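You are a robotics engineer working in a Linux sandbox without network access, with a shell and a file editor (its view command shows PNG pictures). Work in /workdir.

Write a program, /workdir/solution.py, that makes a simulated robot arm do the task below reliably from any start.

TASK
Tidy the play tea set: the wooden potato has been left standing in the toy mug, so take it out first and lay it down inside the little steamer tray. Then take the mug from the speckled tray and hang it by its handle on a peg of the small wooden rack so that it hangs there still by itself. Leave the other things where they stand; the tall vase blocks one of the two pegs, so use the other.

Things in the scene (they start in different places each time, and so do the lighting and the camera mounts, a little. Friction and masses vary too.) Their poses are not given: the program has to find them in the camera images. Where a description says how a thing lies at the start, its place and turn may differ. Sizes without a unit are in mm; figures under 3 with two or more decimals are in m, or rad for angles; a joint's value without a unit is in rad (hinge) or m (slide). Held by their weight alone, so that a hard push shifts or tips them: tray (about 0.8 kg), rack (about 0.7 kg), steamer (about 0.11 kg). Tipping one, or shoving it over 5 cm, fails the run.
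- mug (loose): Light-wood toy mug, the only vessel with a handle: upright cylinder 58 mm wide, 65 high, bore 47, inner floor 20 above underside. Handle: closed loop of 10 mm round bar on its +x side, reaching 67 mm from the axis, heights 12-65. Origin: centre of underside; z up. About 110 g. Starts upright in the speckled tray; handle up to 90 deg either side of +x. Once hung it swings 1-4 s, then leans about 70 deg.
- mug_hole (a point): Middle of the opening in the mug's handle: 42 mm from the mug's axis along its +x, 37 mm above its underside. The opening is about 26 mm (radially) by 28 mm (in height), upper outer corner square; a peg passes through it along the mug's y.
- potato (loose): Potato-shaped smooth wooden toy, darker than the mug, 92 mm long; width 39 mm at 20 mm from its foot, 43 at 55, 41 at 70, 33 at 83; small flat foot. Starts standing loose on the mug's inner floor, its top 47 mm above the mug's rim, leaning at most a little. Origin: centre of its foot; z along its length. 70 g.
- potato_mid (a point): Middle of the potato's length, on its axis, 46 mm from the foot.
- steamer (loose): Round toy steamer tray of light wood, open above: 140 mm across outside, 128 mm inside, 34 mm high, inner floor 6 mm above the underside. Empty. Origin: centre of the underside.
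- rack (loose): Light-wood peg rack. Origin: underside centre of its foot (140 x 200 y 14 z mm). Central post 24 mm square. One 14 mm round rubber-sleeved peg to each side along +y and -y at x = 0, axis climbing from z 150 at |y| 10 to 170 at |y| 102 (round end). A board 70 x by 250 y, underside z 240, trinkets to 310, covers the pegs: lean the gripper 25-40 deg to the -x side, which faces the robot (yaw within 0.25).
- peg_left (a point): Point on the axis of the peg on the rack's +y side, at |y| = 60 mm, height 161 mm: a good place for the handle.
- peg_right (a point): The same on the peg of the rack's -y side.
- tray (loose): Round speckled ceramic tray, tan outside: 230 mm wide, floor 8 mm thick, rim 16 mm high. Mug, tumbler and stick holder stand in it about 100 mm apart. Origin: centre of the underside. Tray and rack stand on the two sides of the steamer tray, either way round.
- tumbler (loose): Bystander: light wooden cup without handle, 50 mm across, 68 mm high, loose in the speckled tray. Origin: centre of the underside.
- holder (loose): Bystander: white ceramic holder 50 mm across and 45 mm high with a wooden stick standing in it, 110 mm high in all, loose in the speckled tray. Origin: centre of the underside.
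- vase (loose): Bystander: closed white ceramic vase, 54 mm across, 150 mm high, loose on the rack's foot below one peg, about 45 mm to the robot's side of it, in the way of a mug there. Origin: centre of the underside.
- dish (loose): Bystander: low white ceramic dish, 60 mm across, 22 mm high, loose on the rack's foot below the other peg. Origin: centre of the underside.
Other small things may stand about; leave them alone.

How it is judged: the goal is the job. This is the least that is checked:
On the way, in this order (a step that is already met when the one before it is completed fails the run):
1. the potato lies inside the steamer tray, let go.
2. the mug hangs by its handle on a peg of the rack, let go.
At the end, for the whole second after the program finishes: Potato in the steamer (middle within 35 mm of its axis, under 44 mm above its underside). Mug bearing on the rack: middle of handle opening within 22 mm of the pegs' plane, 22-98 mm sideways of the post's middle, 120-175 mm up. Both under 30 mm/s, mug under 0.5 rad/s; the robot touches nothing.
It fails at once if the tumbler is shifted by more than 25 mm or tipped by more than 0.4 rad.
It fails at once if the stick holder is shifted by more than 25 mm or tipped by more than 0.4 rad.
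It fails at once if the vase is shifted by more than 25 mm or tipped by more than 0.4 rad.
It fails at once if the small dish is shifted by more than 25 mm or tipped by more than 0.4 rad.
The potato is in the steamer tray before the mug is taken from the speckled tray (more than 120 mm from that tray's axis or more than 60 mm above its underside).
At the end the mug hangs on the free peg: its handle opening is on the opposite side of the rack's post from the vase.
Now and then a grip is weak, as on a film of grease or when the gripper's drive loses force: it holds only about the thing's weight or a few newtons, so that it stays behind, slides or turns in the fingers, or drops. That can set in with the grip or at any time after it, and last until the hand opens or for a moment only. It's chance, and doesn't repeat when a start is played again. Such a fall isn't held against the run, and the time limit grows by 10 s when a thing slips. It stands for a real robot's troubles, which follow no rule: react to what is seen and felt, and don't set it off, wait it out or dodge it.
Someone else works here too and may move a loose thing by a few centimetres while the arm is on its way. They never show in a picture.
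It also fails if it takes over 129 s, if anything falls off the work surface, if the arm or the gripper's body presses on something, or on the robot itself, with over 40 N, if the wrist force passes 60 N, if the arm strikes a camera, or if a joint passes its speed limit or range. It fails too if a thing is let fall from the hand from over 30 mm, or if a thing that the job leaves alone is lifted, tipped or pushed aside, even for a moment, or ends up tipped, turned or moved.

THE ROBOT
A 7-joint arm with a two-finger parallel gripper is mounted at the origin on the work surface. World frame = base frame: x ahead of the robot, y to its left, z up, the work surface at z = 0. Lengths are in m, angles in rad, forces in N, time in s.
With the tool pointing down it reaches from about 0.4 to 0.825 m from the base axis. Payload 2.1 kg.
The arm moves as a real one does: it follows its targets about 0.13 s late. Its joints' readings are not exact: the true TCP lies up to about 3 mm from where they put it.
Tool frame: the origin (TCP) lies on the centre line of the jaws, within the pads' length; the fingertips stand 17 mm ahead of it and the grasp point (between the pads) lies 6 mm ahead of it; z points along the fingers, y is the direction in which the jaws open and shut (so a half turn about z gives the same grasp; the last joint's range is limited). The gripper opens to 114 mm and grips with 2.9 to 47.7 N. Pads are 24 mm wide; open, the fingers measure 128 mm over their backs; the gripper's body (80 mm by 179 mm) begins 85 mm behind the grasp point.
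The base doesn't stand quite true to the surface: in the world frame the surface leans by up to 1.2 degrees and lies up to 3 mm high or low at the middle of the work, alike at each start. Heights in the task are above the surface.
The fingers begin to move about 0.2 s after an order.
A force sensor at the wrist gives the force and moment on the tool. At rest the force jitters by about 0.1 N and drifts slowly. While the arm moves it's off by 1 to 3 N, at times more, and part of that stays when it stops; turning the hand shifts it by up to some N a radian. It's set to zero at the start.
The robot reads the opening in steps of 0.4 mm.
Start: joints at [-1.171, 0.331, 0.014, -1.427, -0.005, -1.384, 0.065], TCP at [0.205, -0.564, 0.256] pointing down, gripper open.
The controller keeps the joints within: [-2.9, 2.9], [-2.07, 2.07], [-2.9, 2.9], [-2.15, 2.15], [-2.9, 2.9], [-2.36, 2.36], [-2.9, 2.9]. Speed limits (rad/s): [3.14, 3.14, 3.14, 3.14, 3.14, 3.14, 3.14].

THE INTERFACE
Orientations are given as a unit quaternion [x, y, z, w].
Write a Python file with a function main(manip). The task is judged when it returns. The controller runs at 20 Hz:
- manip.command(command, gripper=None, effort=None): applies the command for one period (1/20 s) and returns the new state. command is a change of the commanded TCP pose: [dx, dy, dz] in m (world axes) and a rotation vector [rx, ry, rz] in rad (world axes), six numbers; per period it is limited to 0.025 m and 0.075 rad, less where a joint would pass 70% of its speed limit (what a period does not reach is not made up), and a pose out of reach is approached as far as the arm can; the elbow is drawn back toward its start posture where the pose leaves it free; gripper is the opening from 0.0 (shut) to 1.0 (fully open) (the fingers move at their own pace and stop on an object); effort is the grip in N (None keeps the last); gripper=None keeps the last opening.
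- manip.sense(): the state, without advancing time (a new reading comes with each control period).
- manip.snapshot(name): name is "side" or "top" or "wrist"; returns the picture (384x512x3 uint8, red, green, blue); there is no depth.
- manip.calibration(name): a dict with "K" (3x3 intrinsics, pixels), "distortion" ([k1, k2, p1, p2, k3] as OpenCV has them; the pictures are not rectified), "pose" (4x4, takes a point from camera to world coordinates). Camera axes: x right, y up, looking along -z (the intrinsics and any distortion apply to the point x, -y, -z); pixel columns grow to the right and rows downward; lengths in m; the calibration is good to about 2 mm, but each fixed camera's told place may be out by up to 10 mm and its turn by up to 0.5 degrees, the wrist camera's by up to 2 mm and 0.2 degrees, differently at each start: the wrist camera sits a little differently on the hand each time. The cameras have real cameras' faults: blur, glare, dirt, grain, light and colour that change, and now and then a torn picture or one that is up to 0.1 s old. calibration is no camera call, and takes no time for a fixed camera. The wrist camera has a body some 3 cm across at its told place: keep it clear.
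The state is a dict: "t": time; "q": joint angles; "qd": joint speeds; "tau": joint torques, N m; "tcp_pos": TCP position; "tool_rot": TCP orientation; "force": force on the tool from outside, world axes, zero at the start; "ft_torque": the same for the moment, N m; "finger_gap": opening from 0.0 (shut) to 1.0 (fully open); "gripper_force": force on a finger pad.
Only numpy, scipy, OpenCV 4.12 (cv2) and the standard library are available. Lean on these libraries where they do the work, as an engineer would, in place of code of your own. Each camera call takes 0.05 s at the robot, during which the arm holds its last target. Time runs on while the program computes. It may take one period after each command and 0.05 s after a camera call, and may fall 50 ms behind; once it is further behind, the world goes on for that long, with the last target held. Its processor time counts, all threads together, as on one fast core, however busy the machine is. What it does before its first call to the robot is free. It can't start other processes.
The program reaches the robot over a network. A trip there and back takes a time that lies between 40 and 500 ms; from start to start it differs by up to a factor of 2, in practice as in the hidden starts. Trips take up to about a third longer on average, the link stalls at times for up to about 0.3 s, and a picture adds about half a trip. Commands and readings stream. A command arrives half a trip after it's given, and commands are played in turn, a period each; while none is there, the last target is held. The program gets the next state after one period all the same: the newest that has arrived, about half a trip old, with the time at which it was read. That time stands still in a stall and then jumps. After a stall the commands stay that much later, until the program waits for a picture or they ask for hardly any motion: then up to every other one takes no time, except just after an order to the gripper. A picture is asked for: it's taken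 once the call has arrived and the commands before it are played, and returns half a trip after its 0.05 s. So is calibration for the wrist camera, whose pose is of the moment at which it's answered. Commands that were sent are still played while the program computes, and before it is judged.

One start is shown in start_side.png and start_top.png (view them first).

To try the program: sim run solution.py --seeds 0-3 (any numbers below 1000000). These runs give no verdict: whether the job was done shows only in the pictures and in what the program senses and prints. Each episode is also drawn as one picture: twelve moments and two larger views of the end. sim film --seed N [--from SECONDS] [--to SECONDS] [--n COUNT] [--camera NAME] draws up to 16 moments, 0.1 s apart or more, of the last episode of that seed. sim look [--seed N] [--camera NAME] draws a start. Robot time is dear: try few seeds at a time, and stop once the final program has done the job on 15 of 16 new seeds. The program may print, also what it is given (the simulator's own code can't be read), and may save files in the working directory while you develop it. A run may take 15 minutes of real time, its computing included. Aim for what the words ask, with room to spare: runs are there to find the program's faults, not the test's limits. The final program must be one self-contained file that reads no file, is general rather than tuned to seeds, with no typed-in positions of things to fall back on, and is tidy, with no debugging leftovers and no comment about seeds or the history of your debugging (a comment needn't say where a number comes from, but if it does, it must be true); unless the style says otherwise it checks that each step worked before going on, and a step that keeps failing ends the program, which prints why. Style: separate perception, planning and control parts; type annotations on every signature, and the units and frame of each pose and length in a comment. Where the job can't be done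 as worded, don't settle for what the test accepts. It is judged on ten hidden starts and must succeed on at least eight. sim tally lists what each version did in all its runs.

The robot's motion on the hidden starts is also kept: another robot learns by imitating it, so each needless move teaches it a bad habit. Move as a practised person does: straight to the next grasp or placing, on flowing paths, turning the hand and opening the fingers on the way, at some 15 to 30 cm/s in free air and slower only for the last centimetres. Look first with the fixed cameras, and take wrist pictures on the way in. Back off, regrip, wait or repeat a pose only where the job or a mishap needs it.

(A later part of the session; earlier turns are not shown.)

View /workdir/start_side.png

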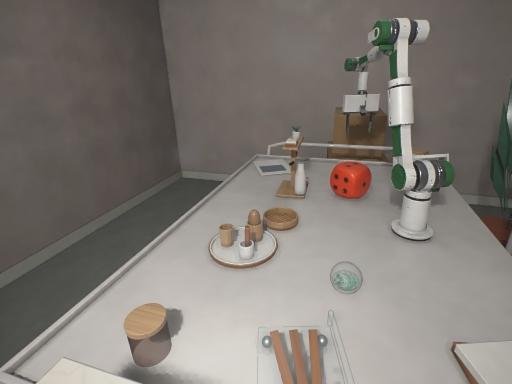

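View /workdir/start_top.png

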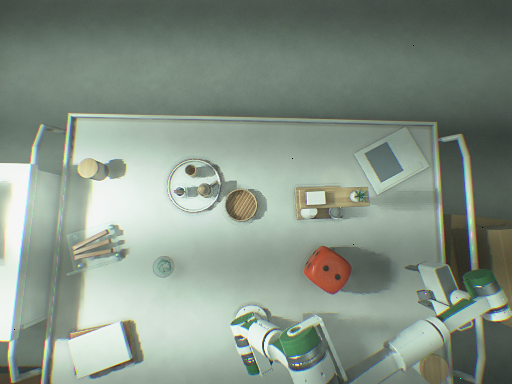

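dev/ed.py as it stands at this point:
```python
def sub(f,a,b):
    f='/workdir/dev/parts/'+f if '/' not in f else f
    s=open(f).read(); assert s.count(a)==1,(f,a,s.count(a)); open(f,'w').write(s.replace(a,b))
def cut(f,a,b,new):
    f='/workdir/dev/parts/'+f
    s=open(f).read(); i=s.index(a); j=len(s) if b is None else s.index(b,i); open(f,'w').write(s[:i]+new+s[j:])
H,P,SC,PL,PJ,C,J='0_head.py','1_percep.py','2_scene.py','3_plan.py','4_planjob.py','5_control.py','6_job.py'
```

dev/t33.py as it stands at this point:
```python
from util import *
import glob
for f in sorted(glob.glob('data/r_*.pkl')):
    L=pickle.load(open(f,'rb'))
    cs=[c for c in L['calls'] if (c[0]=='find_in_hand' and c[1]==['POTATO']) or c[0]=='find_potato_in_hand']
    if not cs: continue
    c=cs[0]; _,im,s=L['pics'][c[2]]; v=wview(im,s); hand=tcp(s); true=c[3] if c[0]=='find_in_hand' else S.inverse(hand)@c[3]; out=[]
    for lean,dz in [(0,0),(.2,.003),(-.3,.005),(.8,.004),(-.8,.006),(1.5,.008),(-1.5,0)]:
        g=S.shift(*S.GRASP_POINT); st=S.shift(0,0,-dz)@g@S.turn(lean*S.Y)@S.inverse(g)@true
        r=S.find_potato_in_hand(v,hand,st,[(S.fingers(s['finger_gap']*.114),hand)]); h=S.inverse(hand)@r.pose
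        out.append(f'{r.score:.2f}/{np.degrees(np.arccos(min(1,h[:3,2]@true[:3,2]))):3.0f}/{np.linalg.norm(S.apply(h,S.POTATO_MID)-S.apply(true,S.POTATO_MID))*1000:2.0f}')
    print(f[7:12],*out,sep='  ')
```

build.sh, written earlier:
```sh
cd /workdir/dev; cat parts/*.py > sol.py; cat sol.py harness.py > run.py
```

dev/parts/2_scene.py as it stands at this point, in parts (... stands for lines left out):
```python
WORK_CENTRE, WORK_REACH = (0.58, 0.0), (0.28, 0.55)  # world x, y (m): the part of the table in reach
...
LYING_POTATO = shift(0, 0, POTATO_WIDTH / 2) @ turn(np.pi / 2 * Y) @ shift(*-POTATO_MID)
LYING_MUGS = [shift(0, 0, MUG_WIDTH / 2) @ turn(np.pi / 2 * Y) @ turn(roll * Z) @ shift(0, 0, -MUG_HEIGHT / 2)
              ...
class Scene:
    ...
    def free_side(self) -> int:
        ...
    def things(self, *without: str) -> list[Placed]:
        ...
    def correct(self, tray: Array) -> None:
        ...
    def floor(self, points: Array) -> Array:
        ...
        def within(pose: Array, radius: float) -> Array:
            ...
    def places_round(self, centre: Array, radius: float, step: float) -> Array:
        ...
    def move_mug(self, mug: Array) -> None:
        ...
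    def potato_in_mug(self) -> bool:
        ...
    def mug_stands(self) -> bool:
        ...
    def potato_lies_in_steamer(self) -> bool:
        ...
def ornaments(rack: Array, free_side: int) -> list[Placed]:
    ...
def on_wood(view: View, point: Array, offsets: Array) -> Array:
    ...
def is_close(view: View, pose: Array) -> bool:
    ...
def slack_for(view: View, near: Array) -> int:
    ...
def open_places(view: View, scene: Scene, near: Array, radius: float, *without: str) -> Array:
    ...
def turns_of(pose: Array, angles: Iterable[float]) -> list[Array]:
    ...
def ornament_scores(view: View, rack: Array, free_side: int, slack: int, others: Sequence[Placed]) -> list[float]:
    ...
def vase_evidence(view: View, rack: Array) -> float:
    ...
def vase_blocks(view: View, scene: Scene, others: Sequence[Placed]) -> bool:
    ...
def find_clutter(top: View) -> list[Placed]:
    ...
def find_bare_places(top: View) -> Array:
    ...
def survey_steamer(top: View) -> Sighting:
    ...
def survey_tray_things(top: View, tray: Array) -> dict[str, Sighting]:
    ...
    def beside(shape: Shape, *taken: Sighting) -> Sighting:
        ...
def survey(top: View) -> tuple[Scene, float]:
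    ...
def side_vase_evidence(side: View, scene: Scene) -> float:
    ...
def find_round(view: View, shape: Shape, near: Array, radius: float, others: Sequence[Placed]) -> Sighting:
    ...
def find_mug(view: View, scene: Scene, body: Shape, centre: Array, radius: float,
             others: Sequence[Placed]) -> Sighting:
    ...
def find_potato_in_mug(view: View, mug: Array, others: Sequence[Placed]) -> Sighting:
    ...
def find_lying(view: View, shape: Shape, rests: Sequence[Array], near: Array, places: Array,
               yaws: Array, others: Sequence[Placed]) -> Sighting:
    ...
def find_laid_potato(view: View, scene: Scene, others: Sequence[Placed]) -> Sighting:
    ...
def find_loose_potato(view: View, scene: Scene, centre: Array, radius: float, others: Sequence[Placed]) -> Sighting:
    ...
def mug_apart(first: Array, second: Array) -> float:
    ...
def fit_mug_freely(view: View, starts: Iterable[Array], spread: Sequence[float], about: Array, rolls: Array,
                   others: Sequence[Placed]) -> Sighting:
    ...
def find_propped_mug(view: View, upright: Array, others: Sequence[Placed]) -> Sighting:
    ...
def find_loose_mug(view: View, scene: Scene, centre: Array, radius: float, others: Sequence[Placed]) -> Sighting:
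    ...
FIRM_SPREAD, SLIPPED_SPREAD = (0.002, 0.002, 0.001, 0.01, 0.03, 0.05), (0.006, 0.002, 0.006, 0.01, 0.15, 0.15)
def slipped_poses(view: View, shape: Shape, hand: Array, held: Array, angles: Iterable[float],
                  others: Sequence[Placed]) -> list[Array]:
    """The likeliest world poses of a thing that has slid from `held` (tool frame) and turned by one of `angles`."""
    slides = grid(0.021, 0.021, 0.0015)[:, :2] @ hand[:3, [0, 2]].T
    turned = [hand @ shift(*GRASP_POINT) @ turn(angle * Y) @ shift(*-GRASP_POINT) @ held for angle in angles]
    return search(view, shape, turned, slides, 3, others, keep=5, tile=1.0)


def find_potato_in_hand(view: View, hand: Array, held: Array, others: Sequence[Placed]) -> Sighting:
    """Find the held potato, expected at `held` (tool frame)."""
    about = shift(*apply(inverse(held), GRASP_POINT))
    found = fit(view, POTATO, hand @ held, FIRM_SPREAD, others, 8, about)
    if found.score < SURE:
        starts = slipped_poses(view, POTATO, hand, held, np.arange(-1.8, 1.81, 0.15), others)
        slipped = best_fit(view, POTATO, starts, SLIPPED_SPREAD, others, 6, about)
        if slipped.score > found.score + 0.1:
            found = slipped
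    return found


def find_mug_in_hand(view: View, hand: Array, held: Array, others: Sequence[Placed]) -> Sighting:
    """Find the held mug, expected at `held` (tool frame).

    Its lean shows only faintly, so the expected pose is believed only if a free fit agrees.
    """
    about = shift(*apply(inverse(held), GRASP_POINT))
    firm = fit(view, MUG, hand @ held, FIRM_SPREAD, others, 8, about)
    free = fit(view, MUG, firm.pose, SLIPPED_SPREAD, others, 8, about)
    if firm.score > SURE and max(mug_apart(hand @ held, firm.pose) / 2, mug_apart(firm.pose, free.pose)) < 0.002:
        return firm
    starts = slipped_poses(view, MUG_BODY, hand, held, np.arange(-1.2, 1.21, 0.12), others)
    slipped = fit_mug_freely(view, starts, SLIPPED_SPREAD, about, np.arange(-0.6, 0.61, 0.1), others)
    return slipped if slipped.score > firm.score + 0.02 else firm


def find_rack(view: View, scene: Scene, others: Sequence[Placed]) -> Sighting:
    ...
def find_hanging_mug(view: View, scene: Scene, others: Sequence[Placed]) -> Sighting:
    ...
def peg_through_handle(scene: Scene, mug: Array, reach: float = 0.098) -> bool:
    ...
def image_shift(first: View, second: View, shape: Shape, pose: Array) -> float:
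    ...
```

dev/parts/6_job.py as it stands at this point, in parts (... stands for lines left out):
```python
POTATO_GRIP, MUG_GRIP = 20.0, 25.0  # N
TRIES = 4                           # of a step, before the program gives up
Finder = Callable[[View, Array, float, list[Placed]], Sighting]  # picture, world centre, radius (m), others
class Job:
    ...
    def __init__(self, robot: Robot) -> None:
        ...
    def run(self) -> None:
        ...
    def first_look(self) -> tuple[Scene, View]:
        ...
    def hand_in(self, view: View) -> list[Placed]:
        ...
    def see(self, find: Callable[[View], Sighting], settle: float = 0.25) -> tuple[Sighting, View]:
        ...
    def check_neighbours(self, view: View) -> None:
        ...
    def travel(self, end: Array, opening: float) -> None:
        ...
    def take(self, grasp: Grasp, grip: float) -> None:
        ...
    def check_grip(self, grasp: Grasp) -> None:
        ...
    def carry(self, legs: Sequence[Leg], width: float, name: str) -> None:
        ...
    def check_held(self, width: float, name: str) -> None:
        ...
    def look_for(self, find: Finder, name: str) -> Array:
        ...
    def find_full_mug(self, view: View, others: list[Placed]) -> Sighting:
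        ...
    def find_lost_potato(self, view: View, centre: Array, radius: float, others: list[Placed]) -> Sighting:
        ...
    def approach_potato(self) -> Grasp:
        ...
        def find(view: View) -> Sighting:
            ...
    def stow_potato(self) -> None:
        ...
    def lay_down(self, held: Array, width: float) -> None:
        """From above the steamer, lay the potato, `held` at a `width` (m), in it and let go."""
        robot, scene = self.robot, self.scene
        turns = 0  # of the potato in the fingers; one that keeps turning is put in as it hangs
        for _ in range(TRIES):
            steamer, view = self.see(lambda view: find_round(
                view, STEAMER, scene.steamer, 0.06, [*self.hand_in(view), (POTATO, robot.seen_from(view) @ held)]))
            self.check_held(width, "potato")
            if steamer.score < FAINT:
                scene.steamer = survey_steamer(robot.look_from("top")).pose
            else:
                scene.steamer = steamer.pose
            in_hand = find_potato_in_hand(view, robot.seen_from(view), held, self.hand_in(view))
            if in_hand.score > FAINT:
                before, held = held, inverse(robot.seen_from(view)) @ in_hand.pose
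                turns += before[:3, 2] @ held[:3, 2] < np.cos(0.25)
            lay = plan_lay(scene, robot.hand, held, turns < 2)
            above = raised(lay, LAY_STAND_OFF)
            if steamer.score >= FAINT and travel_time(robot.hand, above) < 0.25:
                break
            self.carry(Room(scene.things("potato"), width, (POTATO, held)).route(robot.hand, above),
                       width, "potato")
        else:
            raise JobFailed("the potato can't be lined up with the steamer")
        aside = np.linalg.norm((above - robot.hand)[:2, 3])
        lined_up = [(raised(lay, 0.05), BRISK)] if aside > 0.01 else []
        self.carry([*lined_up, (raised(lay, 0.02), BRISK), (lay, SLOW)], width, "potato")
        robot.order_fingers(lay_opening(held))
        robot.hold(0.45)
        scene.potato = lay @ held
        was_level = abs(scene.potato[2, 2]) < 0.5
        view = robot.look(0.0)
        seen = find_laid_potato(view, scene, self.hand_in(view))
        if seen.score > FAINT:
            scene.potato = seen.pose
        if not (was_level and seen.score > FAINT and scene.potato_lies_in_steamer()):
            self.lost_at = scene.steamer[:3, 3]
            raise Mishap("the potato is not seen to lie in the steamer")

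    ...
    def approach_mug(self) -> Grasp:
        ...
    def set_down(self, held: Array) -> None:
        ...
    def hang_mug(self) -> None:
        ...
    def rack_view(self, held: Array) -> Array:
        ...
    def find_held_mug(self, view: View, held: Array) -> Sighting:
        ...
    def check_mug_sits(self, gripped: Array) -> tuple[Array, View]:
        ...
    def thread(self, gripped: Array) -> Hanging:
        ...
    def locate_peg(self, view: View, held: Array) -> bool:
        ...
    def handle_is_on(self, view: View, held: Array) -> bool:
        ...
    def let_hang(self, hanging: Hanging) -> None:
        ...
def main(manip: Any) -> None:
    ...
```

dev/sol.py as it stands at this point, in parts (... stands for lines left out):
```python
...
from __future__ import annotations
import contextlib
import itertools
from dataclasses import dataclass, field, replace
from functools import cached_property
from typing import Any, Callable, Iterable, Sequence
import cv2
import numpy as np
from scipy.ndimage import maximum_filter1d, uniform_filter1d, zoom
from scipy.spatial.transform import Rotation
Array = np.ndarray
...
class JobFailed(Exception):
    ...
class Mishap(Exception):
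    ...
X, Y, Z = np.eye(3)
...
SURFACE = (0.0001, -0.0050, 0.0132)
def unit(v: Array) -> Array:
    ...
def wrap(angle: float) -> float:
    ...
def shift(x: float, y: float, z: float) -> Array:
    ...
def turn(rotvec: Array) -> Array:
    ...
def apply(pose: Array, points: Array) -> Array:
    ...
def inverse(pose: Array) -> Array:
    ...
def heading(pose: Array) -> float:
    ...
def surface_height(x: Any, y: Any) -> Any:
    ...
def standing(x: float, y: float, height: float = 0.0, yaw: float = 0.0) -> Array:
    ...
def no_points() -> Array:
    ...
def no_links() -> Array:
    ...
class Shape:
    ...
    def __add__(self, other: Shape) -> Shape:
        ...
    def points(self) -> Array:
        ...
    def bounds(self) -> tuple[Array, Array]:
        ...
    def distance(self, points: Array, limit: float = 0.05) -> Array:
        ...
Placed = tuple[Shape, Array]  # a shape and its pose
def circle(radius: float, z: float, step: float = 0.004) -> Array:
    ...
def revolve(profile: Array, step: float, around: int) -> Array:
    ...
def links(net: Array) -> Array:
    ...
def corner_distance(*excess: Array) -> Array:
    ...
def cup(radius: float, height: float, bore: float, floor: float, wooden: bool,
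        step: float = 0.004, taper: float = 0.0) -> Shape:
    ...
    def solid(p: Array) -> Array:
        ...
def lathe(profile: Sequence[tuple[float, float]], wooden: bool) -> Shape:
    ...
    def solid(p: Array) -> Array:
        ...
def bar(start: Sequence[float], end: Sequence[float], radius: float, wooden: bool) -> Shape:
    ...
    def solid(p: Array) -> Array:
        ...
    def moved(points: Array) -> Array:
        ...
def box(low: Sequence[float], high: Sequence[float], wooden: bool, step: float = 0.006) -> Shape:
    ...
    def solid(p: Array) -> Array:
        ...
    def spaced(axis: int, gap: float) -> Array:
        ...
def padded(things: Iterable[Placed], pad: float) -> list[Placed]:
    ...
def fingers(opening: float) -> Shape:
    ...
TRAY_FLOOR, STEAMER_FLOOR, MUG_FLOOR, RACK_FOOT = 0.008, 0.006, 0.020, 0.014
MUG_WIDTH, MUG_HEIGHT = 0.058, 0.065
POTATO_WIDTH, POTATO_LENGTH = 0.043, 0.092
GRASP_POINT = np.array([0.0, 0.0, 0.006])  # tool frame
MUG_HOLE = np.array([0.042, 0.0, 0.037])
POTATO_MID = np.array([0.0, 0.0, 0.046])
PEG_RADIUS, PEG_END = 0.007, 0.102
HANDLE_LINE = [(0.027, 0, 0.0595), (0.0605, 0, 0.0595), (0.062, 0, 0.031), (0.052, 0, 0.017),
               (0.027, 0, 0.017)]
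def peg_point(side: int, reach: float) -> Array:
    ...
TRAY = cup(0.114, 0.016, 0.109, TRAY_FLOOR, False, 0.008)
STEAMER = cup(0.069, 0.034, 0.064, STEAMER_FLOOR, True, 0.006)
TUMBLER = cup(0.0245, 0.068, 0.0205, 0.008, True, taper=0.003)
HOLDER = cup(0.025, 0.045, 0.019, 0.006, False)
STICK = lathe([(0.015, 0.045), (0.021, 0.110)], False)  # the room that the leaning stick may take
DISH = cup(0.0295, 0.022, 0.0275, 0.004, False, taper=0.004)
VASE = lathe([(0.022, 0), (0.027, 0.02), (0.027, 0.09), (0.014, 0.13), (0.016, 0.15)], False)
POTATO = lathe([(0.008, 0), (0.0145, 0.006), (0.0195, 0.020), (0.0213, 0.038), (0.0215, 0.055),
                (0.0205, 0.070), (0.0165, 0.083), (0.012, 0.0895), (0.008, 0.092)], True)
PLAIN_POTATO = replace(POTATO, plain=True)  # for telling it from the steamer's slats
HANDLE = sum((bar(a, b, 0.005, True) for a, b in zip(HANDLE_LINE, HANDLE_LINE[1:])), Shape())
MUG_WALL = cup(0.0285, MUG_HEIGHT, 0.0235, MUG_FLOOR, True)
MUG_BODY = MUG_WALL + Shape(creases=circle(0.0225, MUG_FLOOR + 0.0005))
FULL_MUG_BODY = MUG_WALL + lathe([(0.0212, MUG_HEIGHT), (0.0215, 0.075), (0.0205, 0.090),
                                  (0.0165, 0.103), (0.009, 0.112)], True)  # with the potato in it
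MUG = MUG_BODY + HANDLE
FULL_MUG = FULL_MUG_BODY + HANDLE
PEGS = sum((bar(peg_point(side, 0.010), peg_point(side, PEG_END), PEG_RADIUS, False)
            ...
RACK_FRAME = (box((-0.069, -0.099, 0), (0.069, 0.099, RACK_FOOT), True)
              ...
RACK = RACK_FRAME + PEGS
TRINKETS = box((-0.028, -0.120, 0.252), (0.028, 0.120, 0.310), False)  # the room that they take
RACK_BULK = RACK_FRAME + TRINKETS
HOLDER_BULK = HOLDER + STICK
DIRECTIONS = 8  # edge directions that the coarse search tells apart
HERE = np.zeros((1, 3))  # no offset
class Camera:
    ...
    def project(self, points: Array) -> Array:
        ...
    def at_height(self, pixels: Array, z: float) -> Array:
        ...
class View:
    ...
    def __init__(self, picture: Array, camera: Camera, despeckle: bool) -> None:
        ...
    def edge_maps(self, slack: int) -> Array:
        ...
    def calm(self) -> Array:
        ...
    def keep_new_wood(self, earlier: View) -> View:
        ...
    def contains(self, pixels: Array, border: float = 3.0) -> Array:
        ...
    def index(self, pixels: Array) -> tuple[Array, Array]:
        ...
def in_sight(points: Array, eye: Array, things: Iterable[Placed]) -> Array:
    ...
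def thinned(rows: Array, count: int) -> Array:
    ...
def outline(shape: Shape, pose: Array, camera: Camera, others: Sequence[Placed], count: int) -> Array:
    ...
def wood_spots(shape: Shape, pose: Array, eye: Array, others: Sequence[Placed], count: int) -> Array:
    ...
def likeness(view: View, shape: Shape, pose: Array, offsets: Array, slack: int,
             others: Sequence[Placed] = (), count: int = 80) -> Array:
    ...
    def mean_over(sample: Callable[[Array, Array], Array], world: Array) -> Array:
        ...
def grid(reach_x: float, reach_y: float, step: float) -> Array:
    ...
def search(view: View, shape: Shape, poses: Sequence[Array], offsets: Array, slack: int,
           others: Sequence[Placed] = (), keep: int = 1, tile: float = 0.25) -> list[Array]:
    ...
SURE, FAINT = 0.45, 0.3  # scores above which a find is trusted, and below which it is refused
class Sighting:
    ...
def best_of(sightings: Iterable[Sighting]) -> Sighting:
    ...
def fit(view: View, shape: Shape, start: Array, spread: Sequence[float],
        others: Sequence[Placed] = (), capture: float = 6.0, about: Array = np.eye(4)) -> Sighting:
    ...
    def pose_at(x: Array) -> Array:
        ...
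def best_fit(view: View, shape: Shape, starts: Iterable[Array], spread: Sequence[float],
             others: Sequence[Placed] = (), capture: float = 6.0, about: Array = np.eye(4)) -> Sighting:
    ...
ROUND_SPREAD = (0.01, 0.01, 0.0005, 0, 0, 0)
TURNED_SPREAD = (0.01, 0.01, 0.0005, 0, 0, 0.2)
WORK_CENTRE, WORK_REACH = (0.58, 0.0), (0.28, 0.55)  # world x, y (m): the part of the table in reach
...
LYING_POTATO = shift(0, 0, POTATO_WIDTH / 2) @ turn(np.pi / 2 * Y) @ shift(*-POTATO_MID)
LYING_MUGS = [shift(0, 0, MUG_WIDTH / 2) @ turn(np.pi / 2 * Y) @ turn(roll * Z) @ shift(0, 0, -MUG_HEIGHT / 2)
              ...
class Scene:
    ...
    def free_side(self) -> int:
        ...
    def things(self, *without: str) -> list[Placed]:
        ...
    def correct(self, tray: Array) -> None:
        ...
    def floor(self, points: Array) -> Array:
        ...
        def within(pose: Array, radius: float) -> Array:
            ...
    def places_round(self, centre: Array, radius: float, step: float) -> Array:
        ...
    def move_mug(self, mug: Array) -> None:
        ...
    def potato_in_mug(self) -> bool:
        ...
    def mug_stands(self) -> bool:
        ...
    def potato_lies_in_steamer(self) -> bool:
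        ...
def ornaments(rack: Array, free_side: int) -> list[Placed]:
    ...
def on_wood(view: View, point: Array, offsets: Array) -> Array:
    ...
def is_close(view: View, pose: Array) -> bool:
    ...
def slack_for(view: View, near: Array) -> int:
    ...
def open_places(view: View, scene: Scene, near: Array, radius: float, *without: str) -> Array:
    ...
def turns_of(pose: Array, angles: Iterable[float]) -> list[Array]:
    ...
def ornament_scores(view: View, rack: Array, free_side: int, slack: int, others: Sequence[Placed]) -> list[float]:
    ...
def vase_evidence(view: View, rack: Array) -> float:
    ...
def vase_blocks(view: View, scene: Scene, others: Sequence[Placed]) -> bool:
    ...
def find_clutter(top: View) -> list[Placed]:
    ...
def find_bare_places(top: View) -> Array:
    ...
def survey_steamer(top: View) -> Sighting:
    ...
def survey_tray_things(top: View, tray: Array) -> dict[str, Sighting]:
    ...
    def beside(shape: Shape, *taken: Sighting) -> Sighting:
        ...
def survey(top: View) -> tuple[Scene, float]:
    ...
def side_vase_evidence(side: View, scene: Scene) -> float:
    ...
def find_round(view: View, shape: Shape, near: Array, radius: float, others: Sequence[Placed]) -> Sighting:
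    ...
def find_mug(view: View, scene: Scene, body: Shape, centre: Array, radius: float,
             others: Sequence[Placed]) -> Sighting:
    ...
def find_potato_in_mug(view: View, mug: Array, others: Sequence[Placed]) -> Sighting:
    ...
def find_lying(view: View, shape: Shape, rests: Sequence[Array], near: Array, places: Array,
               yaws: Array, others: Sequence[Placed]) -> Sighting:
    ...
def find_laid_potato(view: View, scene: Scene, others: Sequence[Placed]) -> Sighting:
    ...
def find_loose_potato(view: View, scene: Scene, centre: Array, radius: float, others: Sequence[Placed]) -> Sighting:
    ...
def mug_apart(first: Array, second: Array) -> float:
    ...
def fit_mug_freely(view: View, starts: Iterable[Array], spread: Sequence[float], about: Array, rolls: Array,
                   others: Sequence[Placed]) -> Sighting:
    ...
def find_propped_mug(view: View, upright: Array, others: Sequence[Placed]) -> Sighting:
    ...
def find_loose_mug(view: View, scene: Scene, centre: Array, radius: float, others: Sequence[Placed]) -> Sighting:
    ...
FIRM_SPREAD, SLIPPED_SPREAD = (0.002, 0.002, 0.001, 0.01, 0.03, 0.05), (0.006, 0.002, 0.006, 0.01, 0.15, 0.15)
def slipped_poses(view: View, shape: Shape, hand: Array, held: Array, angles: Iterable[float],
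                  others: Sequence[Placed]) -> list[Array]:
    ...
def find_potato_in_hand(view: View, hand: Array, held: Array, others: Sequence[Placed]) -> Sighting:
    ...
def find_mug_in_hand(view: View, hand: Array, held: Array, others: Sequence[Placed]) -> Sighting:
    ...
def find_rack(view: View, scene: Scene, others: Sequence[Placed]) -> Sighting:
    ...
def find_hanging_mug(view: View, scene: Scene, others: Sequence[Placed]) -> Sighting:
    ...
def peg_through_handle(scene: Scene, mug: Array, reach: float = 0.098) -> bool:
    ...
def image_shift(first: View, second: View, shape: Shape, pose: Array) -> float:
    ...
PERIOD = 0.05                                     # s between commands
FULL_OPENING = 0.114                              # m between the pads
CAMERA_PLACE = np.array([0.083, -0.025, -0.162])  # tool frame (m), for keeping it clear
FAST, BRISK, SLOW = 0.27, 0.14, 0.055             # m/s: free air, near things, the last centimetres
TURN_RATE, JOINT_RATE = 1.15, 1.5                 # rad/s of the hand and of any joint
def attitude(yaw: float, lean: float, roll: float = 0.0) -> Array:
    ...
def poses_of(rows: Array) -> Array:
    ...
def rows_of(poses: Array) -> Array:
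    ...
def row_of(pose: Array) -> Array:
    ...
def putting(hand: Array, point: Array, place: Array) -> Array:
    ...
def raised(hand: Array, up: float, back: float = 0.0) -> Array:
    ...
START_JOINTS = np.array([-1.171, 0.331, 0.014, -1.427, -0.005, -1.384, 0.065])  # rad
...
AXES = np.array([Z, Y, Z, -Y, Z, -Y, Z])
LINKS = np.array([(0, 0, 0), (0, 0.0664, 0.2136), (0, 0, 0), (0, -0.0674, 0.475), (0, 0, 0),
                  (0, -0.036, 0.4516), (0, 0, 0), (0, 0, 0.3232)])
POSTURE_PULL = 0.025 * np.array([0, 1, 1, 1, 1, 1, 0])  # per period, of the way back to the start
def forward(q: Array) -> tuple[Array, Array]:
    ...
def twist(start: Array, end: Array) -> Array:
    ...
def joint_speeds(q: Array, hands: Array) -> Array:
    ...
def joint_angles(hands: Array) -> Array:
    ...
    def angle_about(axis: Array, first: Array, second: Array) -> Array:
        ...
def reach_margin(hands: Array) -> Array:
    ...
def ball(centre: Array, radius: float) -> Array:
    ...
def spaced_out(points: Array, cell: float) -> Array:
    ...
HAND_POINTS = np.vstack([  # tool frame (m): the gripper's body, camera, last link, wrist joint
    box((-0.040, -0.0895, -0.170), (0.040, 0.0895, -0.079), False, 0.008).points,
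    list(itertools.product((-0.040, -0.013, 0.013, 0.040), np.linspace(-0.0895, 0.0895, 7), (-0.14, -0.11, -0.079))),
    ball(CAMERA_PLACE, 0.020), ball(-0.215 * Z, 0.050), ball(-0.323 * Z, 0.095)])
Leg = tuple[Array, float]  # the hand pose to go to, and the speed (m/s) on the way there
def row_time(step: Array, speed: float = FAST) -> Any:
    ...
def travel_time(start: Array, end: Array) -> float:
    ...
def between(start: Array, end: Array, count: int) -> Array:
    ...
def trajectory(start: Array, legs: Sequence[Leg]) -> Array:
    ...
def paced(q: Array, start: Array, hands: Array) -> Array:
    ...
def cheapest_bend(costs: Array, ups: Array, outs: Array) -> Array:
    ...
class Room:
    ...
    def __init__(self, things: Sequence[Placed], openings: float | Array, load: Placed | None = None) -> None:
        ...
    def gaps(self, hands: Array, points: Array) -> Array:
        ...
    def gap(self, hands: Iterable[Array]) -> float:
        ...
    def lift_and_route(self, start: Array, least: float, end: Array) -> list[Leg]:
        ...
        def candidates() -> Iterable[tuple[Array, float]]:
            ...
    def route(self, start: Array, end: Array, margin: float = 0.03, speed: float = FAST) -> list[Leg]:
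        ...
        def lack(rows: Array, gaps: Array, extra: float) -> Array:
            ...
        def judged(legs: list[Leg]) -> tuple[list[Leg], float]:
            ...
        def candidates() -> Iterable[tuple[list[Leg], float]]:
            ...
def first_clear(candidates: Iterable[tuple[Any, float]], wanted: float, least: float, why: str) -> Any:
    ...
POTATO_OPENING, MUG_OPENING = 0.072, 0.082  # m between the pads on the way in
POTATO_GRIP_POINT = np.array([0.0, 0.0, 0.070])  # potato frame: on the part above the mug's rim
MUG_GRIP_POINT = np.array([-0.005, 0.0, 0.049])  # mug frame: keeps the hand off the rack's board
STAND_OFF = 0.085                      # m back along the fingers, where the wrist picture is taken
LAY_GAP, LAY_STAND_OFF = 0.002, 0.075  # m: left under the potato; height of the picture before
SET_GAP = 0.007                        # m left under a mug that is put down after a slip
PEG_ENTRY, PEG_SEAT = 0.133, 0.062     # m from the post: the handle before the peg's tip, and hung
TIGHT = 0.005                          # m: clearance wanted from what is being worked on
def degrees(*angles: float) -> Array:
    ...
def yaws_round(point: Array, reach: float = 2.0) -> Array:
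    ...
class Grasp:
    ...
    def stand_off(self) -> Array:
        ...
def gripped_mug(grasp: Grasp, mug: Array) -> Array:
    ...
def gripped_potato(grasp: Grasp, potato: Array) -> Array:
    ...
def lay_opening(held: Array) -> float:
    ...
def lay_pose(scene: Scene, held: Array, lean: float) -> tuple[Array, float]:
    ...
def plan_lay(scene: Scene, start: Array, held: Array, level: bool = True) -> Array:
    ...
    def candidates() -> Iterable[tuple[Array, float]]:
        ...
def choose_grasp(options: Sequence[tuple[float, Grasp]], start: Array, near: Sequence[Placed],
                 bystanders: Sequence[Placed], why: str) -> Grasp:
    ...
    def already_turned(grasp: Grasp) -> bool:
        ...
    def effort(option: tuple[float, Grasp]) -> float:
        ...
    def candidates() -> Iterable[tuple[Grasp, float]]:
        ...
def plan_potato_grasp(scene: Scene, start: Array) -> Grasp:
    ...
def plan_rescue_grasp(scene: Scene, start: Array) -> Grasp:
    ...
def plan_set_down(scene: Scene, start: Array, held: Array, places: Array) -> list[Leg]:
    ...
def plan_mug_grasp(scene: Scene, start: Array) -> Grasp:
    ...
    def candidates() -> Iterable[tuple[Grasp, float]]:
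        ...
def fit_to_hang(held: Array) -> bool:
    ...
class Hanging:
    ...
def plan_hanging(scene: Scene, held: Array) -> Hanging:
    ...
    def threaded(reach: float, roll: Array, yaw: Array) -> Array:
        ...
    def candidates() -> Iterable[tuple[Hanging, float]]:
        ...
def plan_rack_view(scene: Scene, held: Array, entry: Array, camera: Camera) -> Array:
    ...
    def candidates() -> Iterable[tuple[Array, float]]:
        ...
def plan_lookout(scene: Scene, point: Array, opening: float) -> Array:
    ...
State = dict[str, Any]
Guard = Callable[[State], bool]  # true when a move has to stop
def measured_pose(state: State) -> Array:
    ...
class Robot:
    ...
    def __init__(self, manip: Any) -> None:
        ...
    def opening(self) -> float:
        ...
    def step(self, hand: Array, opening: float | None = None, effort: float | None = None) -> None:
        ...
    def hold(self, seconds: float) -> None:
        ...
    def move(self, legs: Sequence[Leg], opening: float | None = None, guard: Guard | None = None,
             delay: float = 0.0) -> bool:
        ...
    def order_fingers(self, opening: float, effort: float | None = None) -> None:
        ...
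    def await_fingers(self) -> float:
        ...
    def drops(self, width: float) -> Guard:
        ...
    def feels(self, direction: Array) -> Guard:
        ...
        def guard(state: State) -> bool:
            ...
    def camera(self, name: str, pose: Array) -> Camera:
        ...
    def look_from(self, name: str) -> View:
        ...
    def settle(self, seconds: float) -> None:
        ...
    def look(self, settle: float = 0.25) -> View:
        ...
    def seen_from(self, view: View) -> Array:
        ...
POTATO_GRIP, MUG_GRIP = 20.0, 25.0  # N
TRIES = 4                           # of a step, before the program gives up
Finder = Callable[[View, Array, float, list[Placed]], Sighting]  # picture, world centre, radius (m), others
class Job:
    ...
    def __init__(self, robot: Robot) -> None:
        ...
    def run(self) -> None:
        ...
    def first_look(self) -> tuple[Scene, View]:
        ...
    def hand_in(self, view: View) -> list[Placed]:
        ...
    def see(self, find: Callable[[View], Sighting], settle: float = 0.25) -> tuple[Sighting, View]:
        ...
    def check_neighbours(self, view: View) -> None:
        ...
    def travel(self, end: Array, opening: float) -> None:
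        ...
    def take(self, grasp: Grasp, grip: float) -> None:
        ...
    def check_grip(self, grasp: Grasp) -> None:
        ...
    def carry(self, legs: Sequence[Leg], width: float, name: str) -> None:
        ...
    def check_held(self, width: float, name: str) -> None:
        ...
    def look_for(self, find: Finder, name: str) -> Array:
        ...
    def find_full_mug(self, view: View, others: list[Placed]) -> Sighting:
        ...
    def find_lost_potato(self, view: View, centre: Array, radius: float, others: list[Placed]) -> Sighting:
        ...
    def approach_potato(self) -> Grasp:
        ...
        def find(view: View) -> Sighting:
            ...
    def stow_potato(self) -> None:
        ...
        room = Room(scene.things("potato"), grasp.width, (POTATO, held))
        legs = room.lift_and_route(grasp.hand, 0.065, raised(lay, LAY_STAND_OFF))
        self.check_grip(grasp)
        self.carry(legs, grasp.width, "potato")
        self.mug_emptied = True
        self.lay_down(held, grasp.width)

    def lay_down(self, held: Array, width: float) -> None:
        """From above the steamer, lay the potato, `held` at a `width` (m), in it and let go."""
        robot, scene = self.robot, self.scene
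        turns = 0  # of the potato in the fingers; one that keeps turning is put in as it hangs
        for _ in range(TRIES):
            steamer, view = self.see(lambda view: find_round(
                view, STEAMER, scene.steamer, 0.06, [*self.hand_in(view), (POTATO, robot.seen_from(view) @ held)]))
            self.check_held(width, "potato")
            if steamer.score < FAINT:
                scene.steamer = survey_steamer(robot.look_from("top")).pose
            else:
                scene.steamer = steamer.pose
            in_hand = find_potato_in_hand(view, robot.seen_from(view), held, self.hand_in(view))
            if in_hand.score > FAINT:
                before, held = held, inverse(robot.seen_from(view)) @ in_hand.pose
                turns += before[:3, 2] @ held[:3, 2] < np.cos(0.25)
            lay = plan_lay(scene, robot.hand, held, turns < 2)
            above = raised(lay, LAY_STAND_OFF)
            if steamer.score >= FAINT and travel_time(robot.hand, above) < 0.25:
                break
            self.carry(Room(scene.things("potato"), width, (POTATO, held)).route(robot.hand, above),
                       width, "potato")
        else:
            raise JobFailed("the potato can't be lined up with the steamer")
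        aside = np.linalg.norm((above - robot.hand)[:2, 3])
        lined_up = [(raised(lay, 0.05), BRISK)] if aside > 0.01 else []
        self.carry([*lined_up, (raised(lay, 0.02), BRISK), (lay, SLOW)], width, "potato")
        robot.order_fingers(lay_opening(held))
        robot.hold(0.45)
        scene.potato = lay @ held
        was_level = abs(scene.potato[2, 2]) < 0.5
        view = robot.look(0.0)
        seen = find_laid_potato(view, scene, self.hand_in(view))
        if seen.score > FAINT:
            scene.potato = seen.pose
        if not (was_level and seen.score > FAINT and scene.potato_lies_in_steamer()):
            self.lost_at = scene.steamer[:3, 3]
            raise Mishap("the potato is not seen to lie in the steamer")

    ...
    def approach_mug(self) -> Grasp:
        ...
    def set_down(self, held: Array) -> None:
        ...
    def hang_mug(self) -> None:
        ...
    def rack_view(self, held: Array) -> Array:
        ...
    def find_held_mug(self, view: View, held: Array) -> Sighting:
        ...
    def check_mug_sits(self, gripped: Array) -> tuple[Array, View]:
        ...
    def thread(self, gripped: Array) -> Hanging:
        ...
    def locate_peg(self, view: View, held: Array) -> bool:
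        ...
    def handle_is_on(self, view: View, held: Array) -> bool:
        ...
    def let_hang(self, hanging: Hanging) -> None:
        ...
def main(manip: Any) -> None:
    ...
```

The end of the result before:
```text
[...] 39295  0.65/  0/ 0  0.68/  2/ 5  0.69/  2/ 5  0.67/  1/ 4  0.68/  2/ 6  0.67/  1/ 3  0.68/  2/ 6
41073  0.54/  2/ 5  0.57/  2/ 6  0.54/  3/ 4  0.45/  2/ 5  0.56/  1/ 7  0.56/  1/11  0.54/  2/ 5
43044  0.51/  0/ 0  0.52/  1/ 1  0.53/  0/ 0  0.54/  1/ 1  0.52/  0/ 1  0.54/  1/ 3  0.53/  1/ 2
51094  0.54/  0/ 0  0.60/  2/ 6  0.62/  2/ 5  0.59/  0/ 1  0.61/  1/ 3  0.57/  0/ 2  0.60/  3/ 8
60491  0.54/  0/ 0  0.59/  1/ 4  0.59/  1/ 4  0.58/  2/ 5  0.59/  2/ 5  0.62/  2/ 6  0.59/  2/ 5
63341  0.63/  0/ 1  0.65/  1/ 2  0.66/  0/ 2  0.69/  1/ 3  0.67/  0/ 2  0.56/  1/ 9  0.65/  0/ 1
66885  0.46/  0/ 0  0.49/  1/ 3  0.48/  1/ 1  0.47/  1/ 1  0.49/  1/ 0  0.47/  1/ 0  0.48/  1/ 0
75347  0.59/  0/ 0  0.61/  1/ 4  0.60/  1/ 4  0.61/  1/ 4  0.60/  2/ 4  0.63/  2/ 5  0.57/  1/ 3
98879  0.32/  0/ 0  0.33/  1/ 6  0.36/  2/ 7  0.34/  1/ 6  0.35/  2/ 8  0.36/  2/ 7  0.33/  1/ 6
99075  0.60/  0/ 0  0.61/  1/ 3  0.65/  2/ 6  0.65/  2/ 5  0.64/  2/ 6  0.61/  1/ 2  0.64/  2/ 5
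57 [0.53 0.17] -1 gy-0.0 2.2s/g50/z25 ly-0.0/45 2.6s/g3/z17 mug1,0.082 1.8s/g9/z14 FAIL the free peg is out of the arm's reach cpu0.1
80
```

```bash
cd /workdir/dev; python3 - <<'E'
from ed import *
sub(SC,'''        starts = slipped_poses(view, POTATO, hand, held, np.arange(-1.8, 1.81, 0.15), others)
        slipped = best_fit(view, POTATO, starts, SLIPPED_SPREAD, others, 6, about)
        if slipped.score > found.score + 0.1:''','''        starts = slipped_poses(view, PLAIN_POTATO, hand, held, np.arange(-1.8, 1.81, 0.15), others)
        slipped = best_fit(view, PLAIN_POTATO, starts, SLIPPED_SPREAD, others, 6, about)
        if slipped.score > likeness(view, PLAIN_POTATO, found.pose, HERE, 1, others)[0] + 0.1:''')
sub(J,"            lay = plan_lay(scene, robot.hand, held, turns < 2)\n","            # The pose of a potato that has turned is less well known, so it is let go a little higher.\n            lay = raised(plan_lay(scene, robot.hand, held, turns < 2), 0.005 if turns else 0.0)\n")
E
sh build.sh; python3 t33.py
```

```text
07209  0.62/  0/ 0  0.64/  0/ 1  0.64/  2/ 8  0.63/  1/ 5  0.63/  0/ 3  0.63/  2/ 7  0.63/  1/ 3
26477  0.43/  0/ 0  0.41/  2/ 7  0.42/  2/ 7  0.43/  2/ 7  0.41/  1/ 4  0.40/  0/ 3  0.40/  0/ 2
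27022  0.48/  0/ 0  0.52/  0/ 1  0.31/ 20/13  0.50/  0/ 1  0.51/  0/ 1  0.50/  0/ 1  0.42/ 17/ 8
32278  0.68/  0/ 0  0.64/  1/ 4  0.65/  1/ 4  0.64/  1/ 4  0.61/  1/ 3  0.65/  1/ 4  0.64/  1/ 4
35541  0.58/  0/ 0  0.58/  0/ 1  0.58/  1/ 2  0.56/  1/ 2  0.58/  2/ 5  0.59/  1/ 4  0.59/  1/ 3
36050  0.57/  0/ 0  0.68/ 97/51  0.70/ 99/53  0.59/  0/ 0  0.72/103/51  0.58/  1/ 3  0.70/ 99/51
38598  0.43/  0/ 1  0.51/  2/ 3  0.49/  2/ 7  0.53/  2/ 3  0.49/  3/10  0.47/  3/ 8  0.51/  2/ 7
39295  0.65/  0/ 0  0.59/  2/ 5  0.59/  2/ 5  0.58/  2/ 7  0.60/  2/ 6  0.57/  2/ 5  0.59/  2/ 5
41073  0.60/  1/11  0.58/  1/12  0.51/  2/ 5  0.58/  1/10  0.51/  2/ 6  0.58/175/ 5  0.60/  1/11
43044  0.51/  0/ 0  0.45/  5/ 6  0.38/  0/ 1  0.45/  5/ 5  0.46/  4/ 6  0.37/  0/ 1  0.45/  7/10
51094  0.54/  0/ 0  0.45/ 11/ 5  0.56/  2/ 5  0.55/  1/ 4  0.58/  2/ 7  0.59/177/ 8  0.58/  3/ 8
60491  0.54/  0/ 0  0.55/  5/ 7  0.52/  5/ 6  0.53/  4/ 6  0.57/  2/ 5  0.62/  2/ 6  0.56/  1/ 4
63341  0.63/  0/ 1  0.65/  1/ 2  0.66/  0/ 2  0.69/  1/ 3  0.67/  0/ 2  0.56/  1/ 9  0.65/  0/ 1
66885  0.46/  0/ 0  0.39/  7/ 8  0.39/  6/ 6  0.38/  1/ 3  0.37/  0/ 2  0.36/  5/ 3  0.37/  6/ 5
75347  0.59/  0/ 0  0.56/  2/ 5  0.56/  1/ 4  0.55/  0/ 2  0.56/  1/ 4  0.59/  2/ 5  0.56/  1/ 4
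98879  0.32/  0/ 0  0.31/  0/ 1  0.31/  2/ 7  0.32/  1/ 0  0.36/  2/ 4  0.32/  2/ 7  0.28/  1/ 6
99075  0.60/  0/ 0  0.63/  2/ 5  0.58/  0/ 2  0.64/  2/ 5  0.59/  1/ 3  0.61/  1/ 4  0.64/  2/ 5
```

```bash
cd /workdir/dev; python3 - <<'E'
from ed import *
cut(SC,"def find_potato_in_hand","def find_mug_in_hand",'''def find_potato_in_hand(view: View, hand: Array, held: Array, others: Sequence[Placed]) -> Sighting:
    """Find the held potato, expected at `held` (tool frame). The steamer's wall behind it can pass
    for a potato, so a large turn is considered only if the expected pose hardly shows."""
    about = shift(*apply(inverse(held), GRASP_POINT))
    firm = fit(view, POTATO, hand @ held, FIRM_SPREAD, others, 8, about)
    if firm.score > SURE:
        return firm
    most = 0.45 if firm.score > FAINT else 1.8
    starts = slipped_poses(view, PLAIN_POTATO, hand, held, np.arange(-most, most + 0.01, 0.15), others)
    slipped = best_fit(view, PLAIN_POTATO, starts, SLIPPED_SPREAD, others, 6, about)
    has_turned = slipped.pose[:3, 2] @ firm.pose[:3, 2] < np.cos(0.12)
    return slipped if slipped.score > firm.score + 0.05 and (has_turned or firm.score < FAINT) else firm


''')
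E
sh build.sh; python3 t33.py
```

```text
07209  0.62/  0/ 0  0.64/  0/ 1  0.64/  2/ 8  0.63/  1/ 5  0.63/  0/ 3  0.63/  2/ 7  0.63/  1/ 3
26477  0.43/  0/ 0  0.41/  2/ 7  0.42/  2/ 7  0.43/  2/ 7  0.41/  1/ 4  0.40/  0/ 3  0.40/  0/ 2
27022  0.48/  0/ 0  0.52/  0/ 1  0.51/  0/ 1  0.50/  0/ 1  0.51/  0/ 1  0.50/  0/ 1  0.42/ 17/ 8
32278  0.68/  0/ 0  0.64/  1/ 4  0.65/  1/ 4  0.64/  1/ 4  0.31/ 44/25  0.65/  1/ 4  0.64/  1/ 4
35541  0.58/  0/ 0  0.58/  0/ 1  0.58/  1/ 2  0.56/  1/ 2  0.58/  2/ 5  0.59/  1/ 4  0.59/  1/ 3
36050  0.57/  0/ 0  0.55/  1/ 3  0.57/  1/ 1  0.59/  0/ 0  0.72/103/51  0.58/  1/ 3  0.70/ 99/51
38598  0.43/  0/ 1  0.51/  2/ 3  0.49/  2/ 7  0.53/  2/ 3  0.49/  3/10  0.47/  3/ 8  0.51/  2/ 7
39295  0.65/  0/ 0  0.59/  2/ 5  0.59/  2/ 5  0.58/  2/ 7  0.60/  2/ 6  0.57/  2/ 5  0.59/  2/ 5
41073  0.41/  0/ 0  0.58/  1/12  0.51/  2/ 5  0.58/  1/10  0.51/  2/ 6  0.58/175/ 5  0.60/  1/11
43044  0.51/  0/ 0  0.45/  5/ 6  0.38/  0/ 1  0.45/  5/ 5  0.46/  4/ 6  0.37/  0/ 1  0.45/  7/10
51094  0.54/  0/ 0  0.54/  2/ 6  0.56/  2/ 5  0.55/  1/ 4  0.58/  2/ 7  0.59/177/ 8  0.58/  3/ 8
60491  0.54/  0/ 0  0.55/  5/ 7  0.52/  5/ 6  0.53/  4/ 6  0.57/  2/ 5  0.62/  2/ 6  0.56/  1/ 4
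63341  0.63/  0/ 1  0.65/  1/ 2  0.66/  0/ 2  0.69/  1/ 3  0.67/  0/ 2  0.56/  1/ 9  0.65/  0/ 1
66885  0.46/  0/ 0  0.35/ 10/ 4  0.39/  6/ 6  0.38/  1/ 3  0.37/  0/ 2  0.36/  5/ 3  0.37/  6/ 5
75347  0.59/  0/ 0  0.56/  2/ 5  0.56/  1/ 4  0.55/  0/ 2  0.56/  1/ 4  0.59/  2/ 5  0.38/101/53
98879  0.32/  0/ 0  0.31/  0/ 1  0.31/  2/ 7  0.32/  1/ 0  0.36/  2/ 4  0.32/  2/ 7  0.28/  1/ 6
99075  0.60/  0/ 0  0.63/  2/ 5  0.58/  0/ 2  0.64/  2/ 5  0.59/  1/ 3  0.61/  1/ 4  0.64/  2/ 5
```

```bash
cd /workdir/dev; python3 - <<'E'
from ed import *
cut(J,"            in_hand = find_potato_in_hand","            # The pose of a potato",'''            before, held = held, self.potato_in_hand(view, held)
            turns += has_turned(before, held)
''')
sub(J,'''    def lay_down(''','''    def potato_in_hand(self, view: View, held: Array) -> Array:
        """The potato's pose in the tool frame, from a wrist picture; a turn has to show in a second one."""
        for again in (False, True):
            view = self.robot.look(0.0) if again else view
            hand = self.robot.seen_from(view)
            seen = find_potato_in_hand(view, hand, held, self.hand_in(view))
            if seen.score > FAINT and (again or not has_turned(held, inverse(hand) @ seen.pose)):
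                return inverse(hand) @ seen.pose
        return held

    def lay_down(''')
sub(SC,'''def find_potato_in_hand(''','''def has_turned(first: Array, second: Array, angle: float = 0.25) -> bool:
    """Whether the z axes of two poses in the same frame differ by more than an `angle` (rad)."""
    return bool(first[:3, 2] @ second[:3, 2] < np.cos(angle))


def find_potato_in_hand(''')
sub(SC,'''    has_turned = slipped.pose[:3, 2] @ firm.pose[:3, 2] < np.cos(0.12)
    return slipped if slipped.score > firm.score + 0.05 and (has_turned or firm.score < FAINT) else firm''','''    differs = has_turned(firm.pose, slipped.pose, 0.12) or firm.score < FAINT
    return slipped if differs and slipped.score > firm.score + 0.05 else firm''')
E
sh build.sh; cd ..; cp dev/sol.py solution.py; python3 -c "import ast;ast.parse(open('solution.py').read())"; sim run solution.py --seeds 100-103; sim tally | tail -2
```

```text
seed 100: ran (33.73 s, 2.23 s of it while the program computed)
  peaks (forces smoothed over 0.04 s; joint_speed as a share of its limit): {'wrist_N': 1.89, 'joint_speed': 0.57}
  printed:
    The potato lies in the steamer and the mug hangs still on the free peg.
seed 101: ran (34.18 s, 1.82 s of it while the program computed)
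  peaks (forces smoothed over 0.04 s; joint_speed as a share of its limit): {'wrist_N': 2.57, 'joint_speed': 0.49}
  printed:
    The potato lies in the steamer and the mug hangs still on the free peg.
seed 102: ran (55.65 s, 5.05 s of it while the program computed)
  peaks (forces smoothed over 0.04 s; joint_speed as a share of its limit): {'wrist_N': 2.64, 'joint_speed': 0.62}; upsets: ['steamer was moved 26 mm at 4.1 s']
  printed:
    Try 1 to hang the mug: the mug slipped in the fingers and was put down.
    Try 2 to hang the mug: the mug slipped in the fingers and was put down.
    The potato lies in the steamer and the mug hangs still on the free peg.
seed 103: ran (36.53 s, 2.51 s of it while the program computed)
  peaks (forces smoothed over 0.04 s; joint_speed as a share of its limit): {'wrist_N': 5.18, 'joint_speed': 0.55}; upsets: ['steamer was moved 18 mm at 5.3 s']
  printed:
    The potato lies in the steamer and the mug hangs still on the free peg.
seed 100 drawn, picture: /workdir/pics/film_33_100.png
seed 101 drawn, picture: /workdir/pics/film_33_101.png
seed 102 drawn, picture: /workdir/pics/film_33_102.png
seed 103 drawn, picture: /workdir/pics/film_33_103.png
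4 run
version 13, dev/run.py: 1 runs, on seeds 19; peak wrist force 5 N, highest fall 1 mm, largest shift of a thing to be left alone 0 mm
version 14, solution.py as it stands: 4 runs, on seeds 100-103; peak wrist force 5 N, highest fall 4 mm, largest shift of a thing to be left alone 0 mm
```

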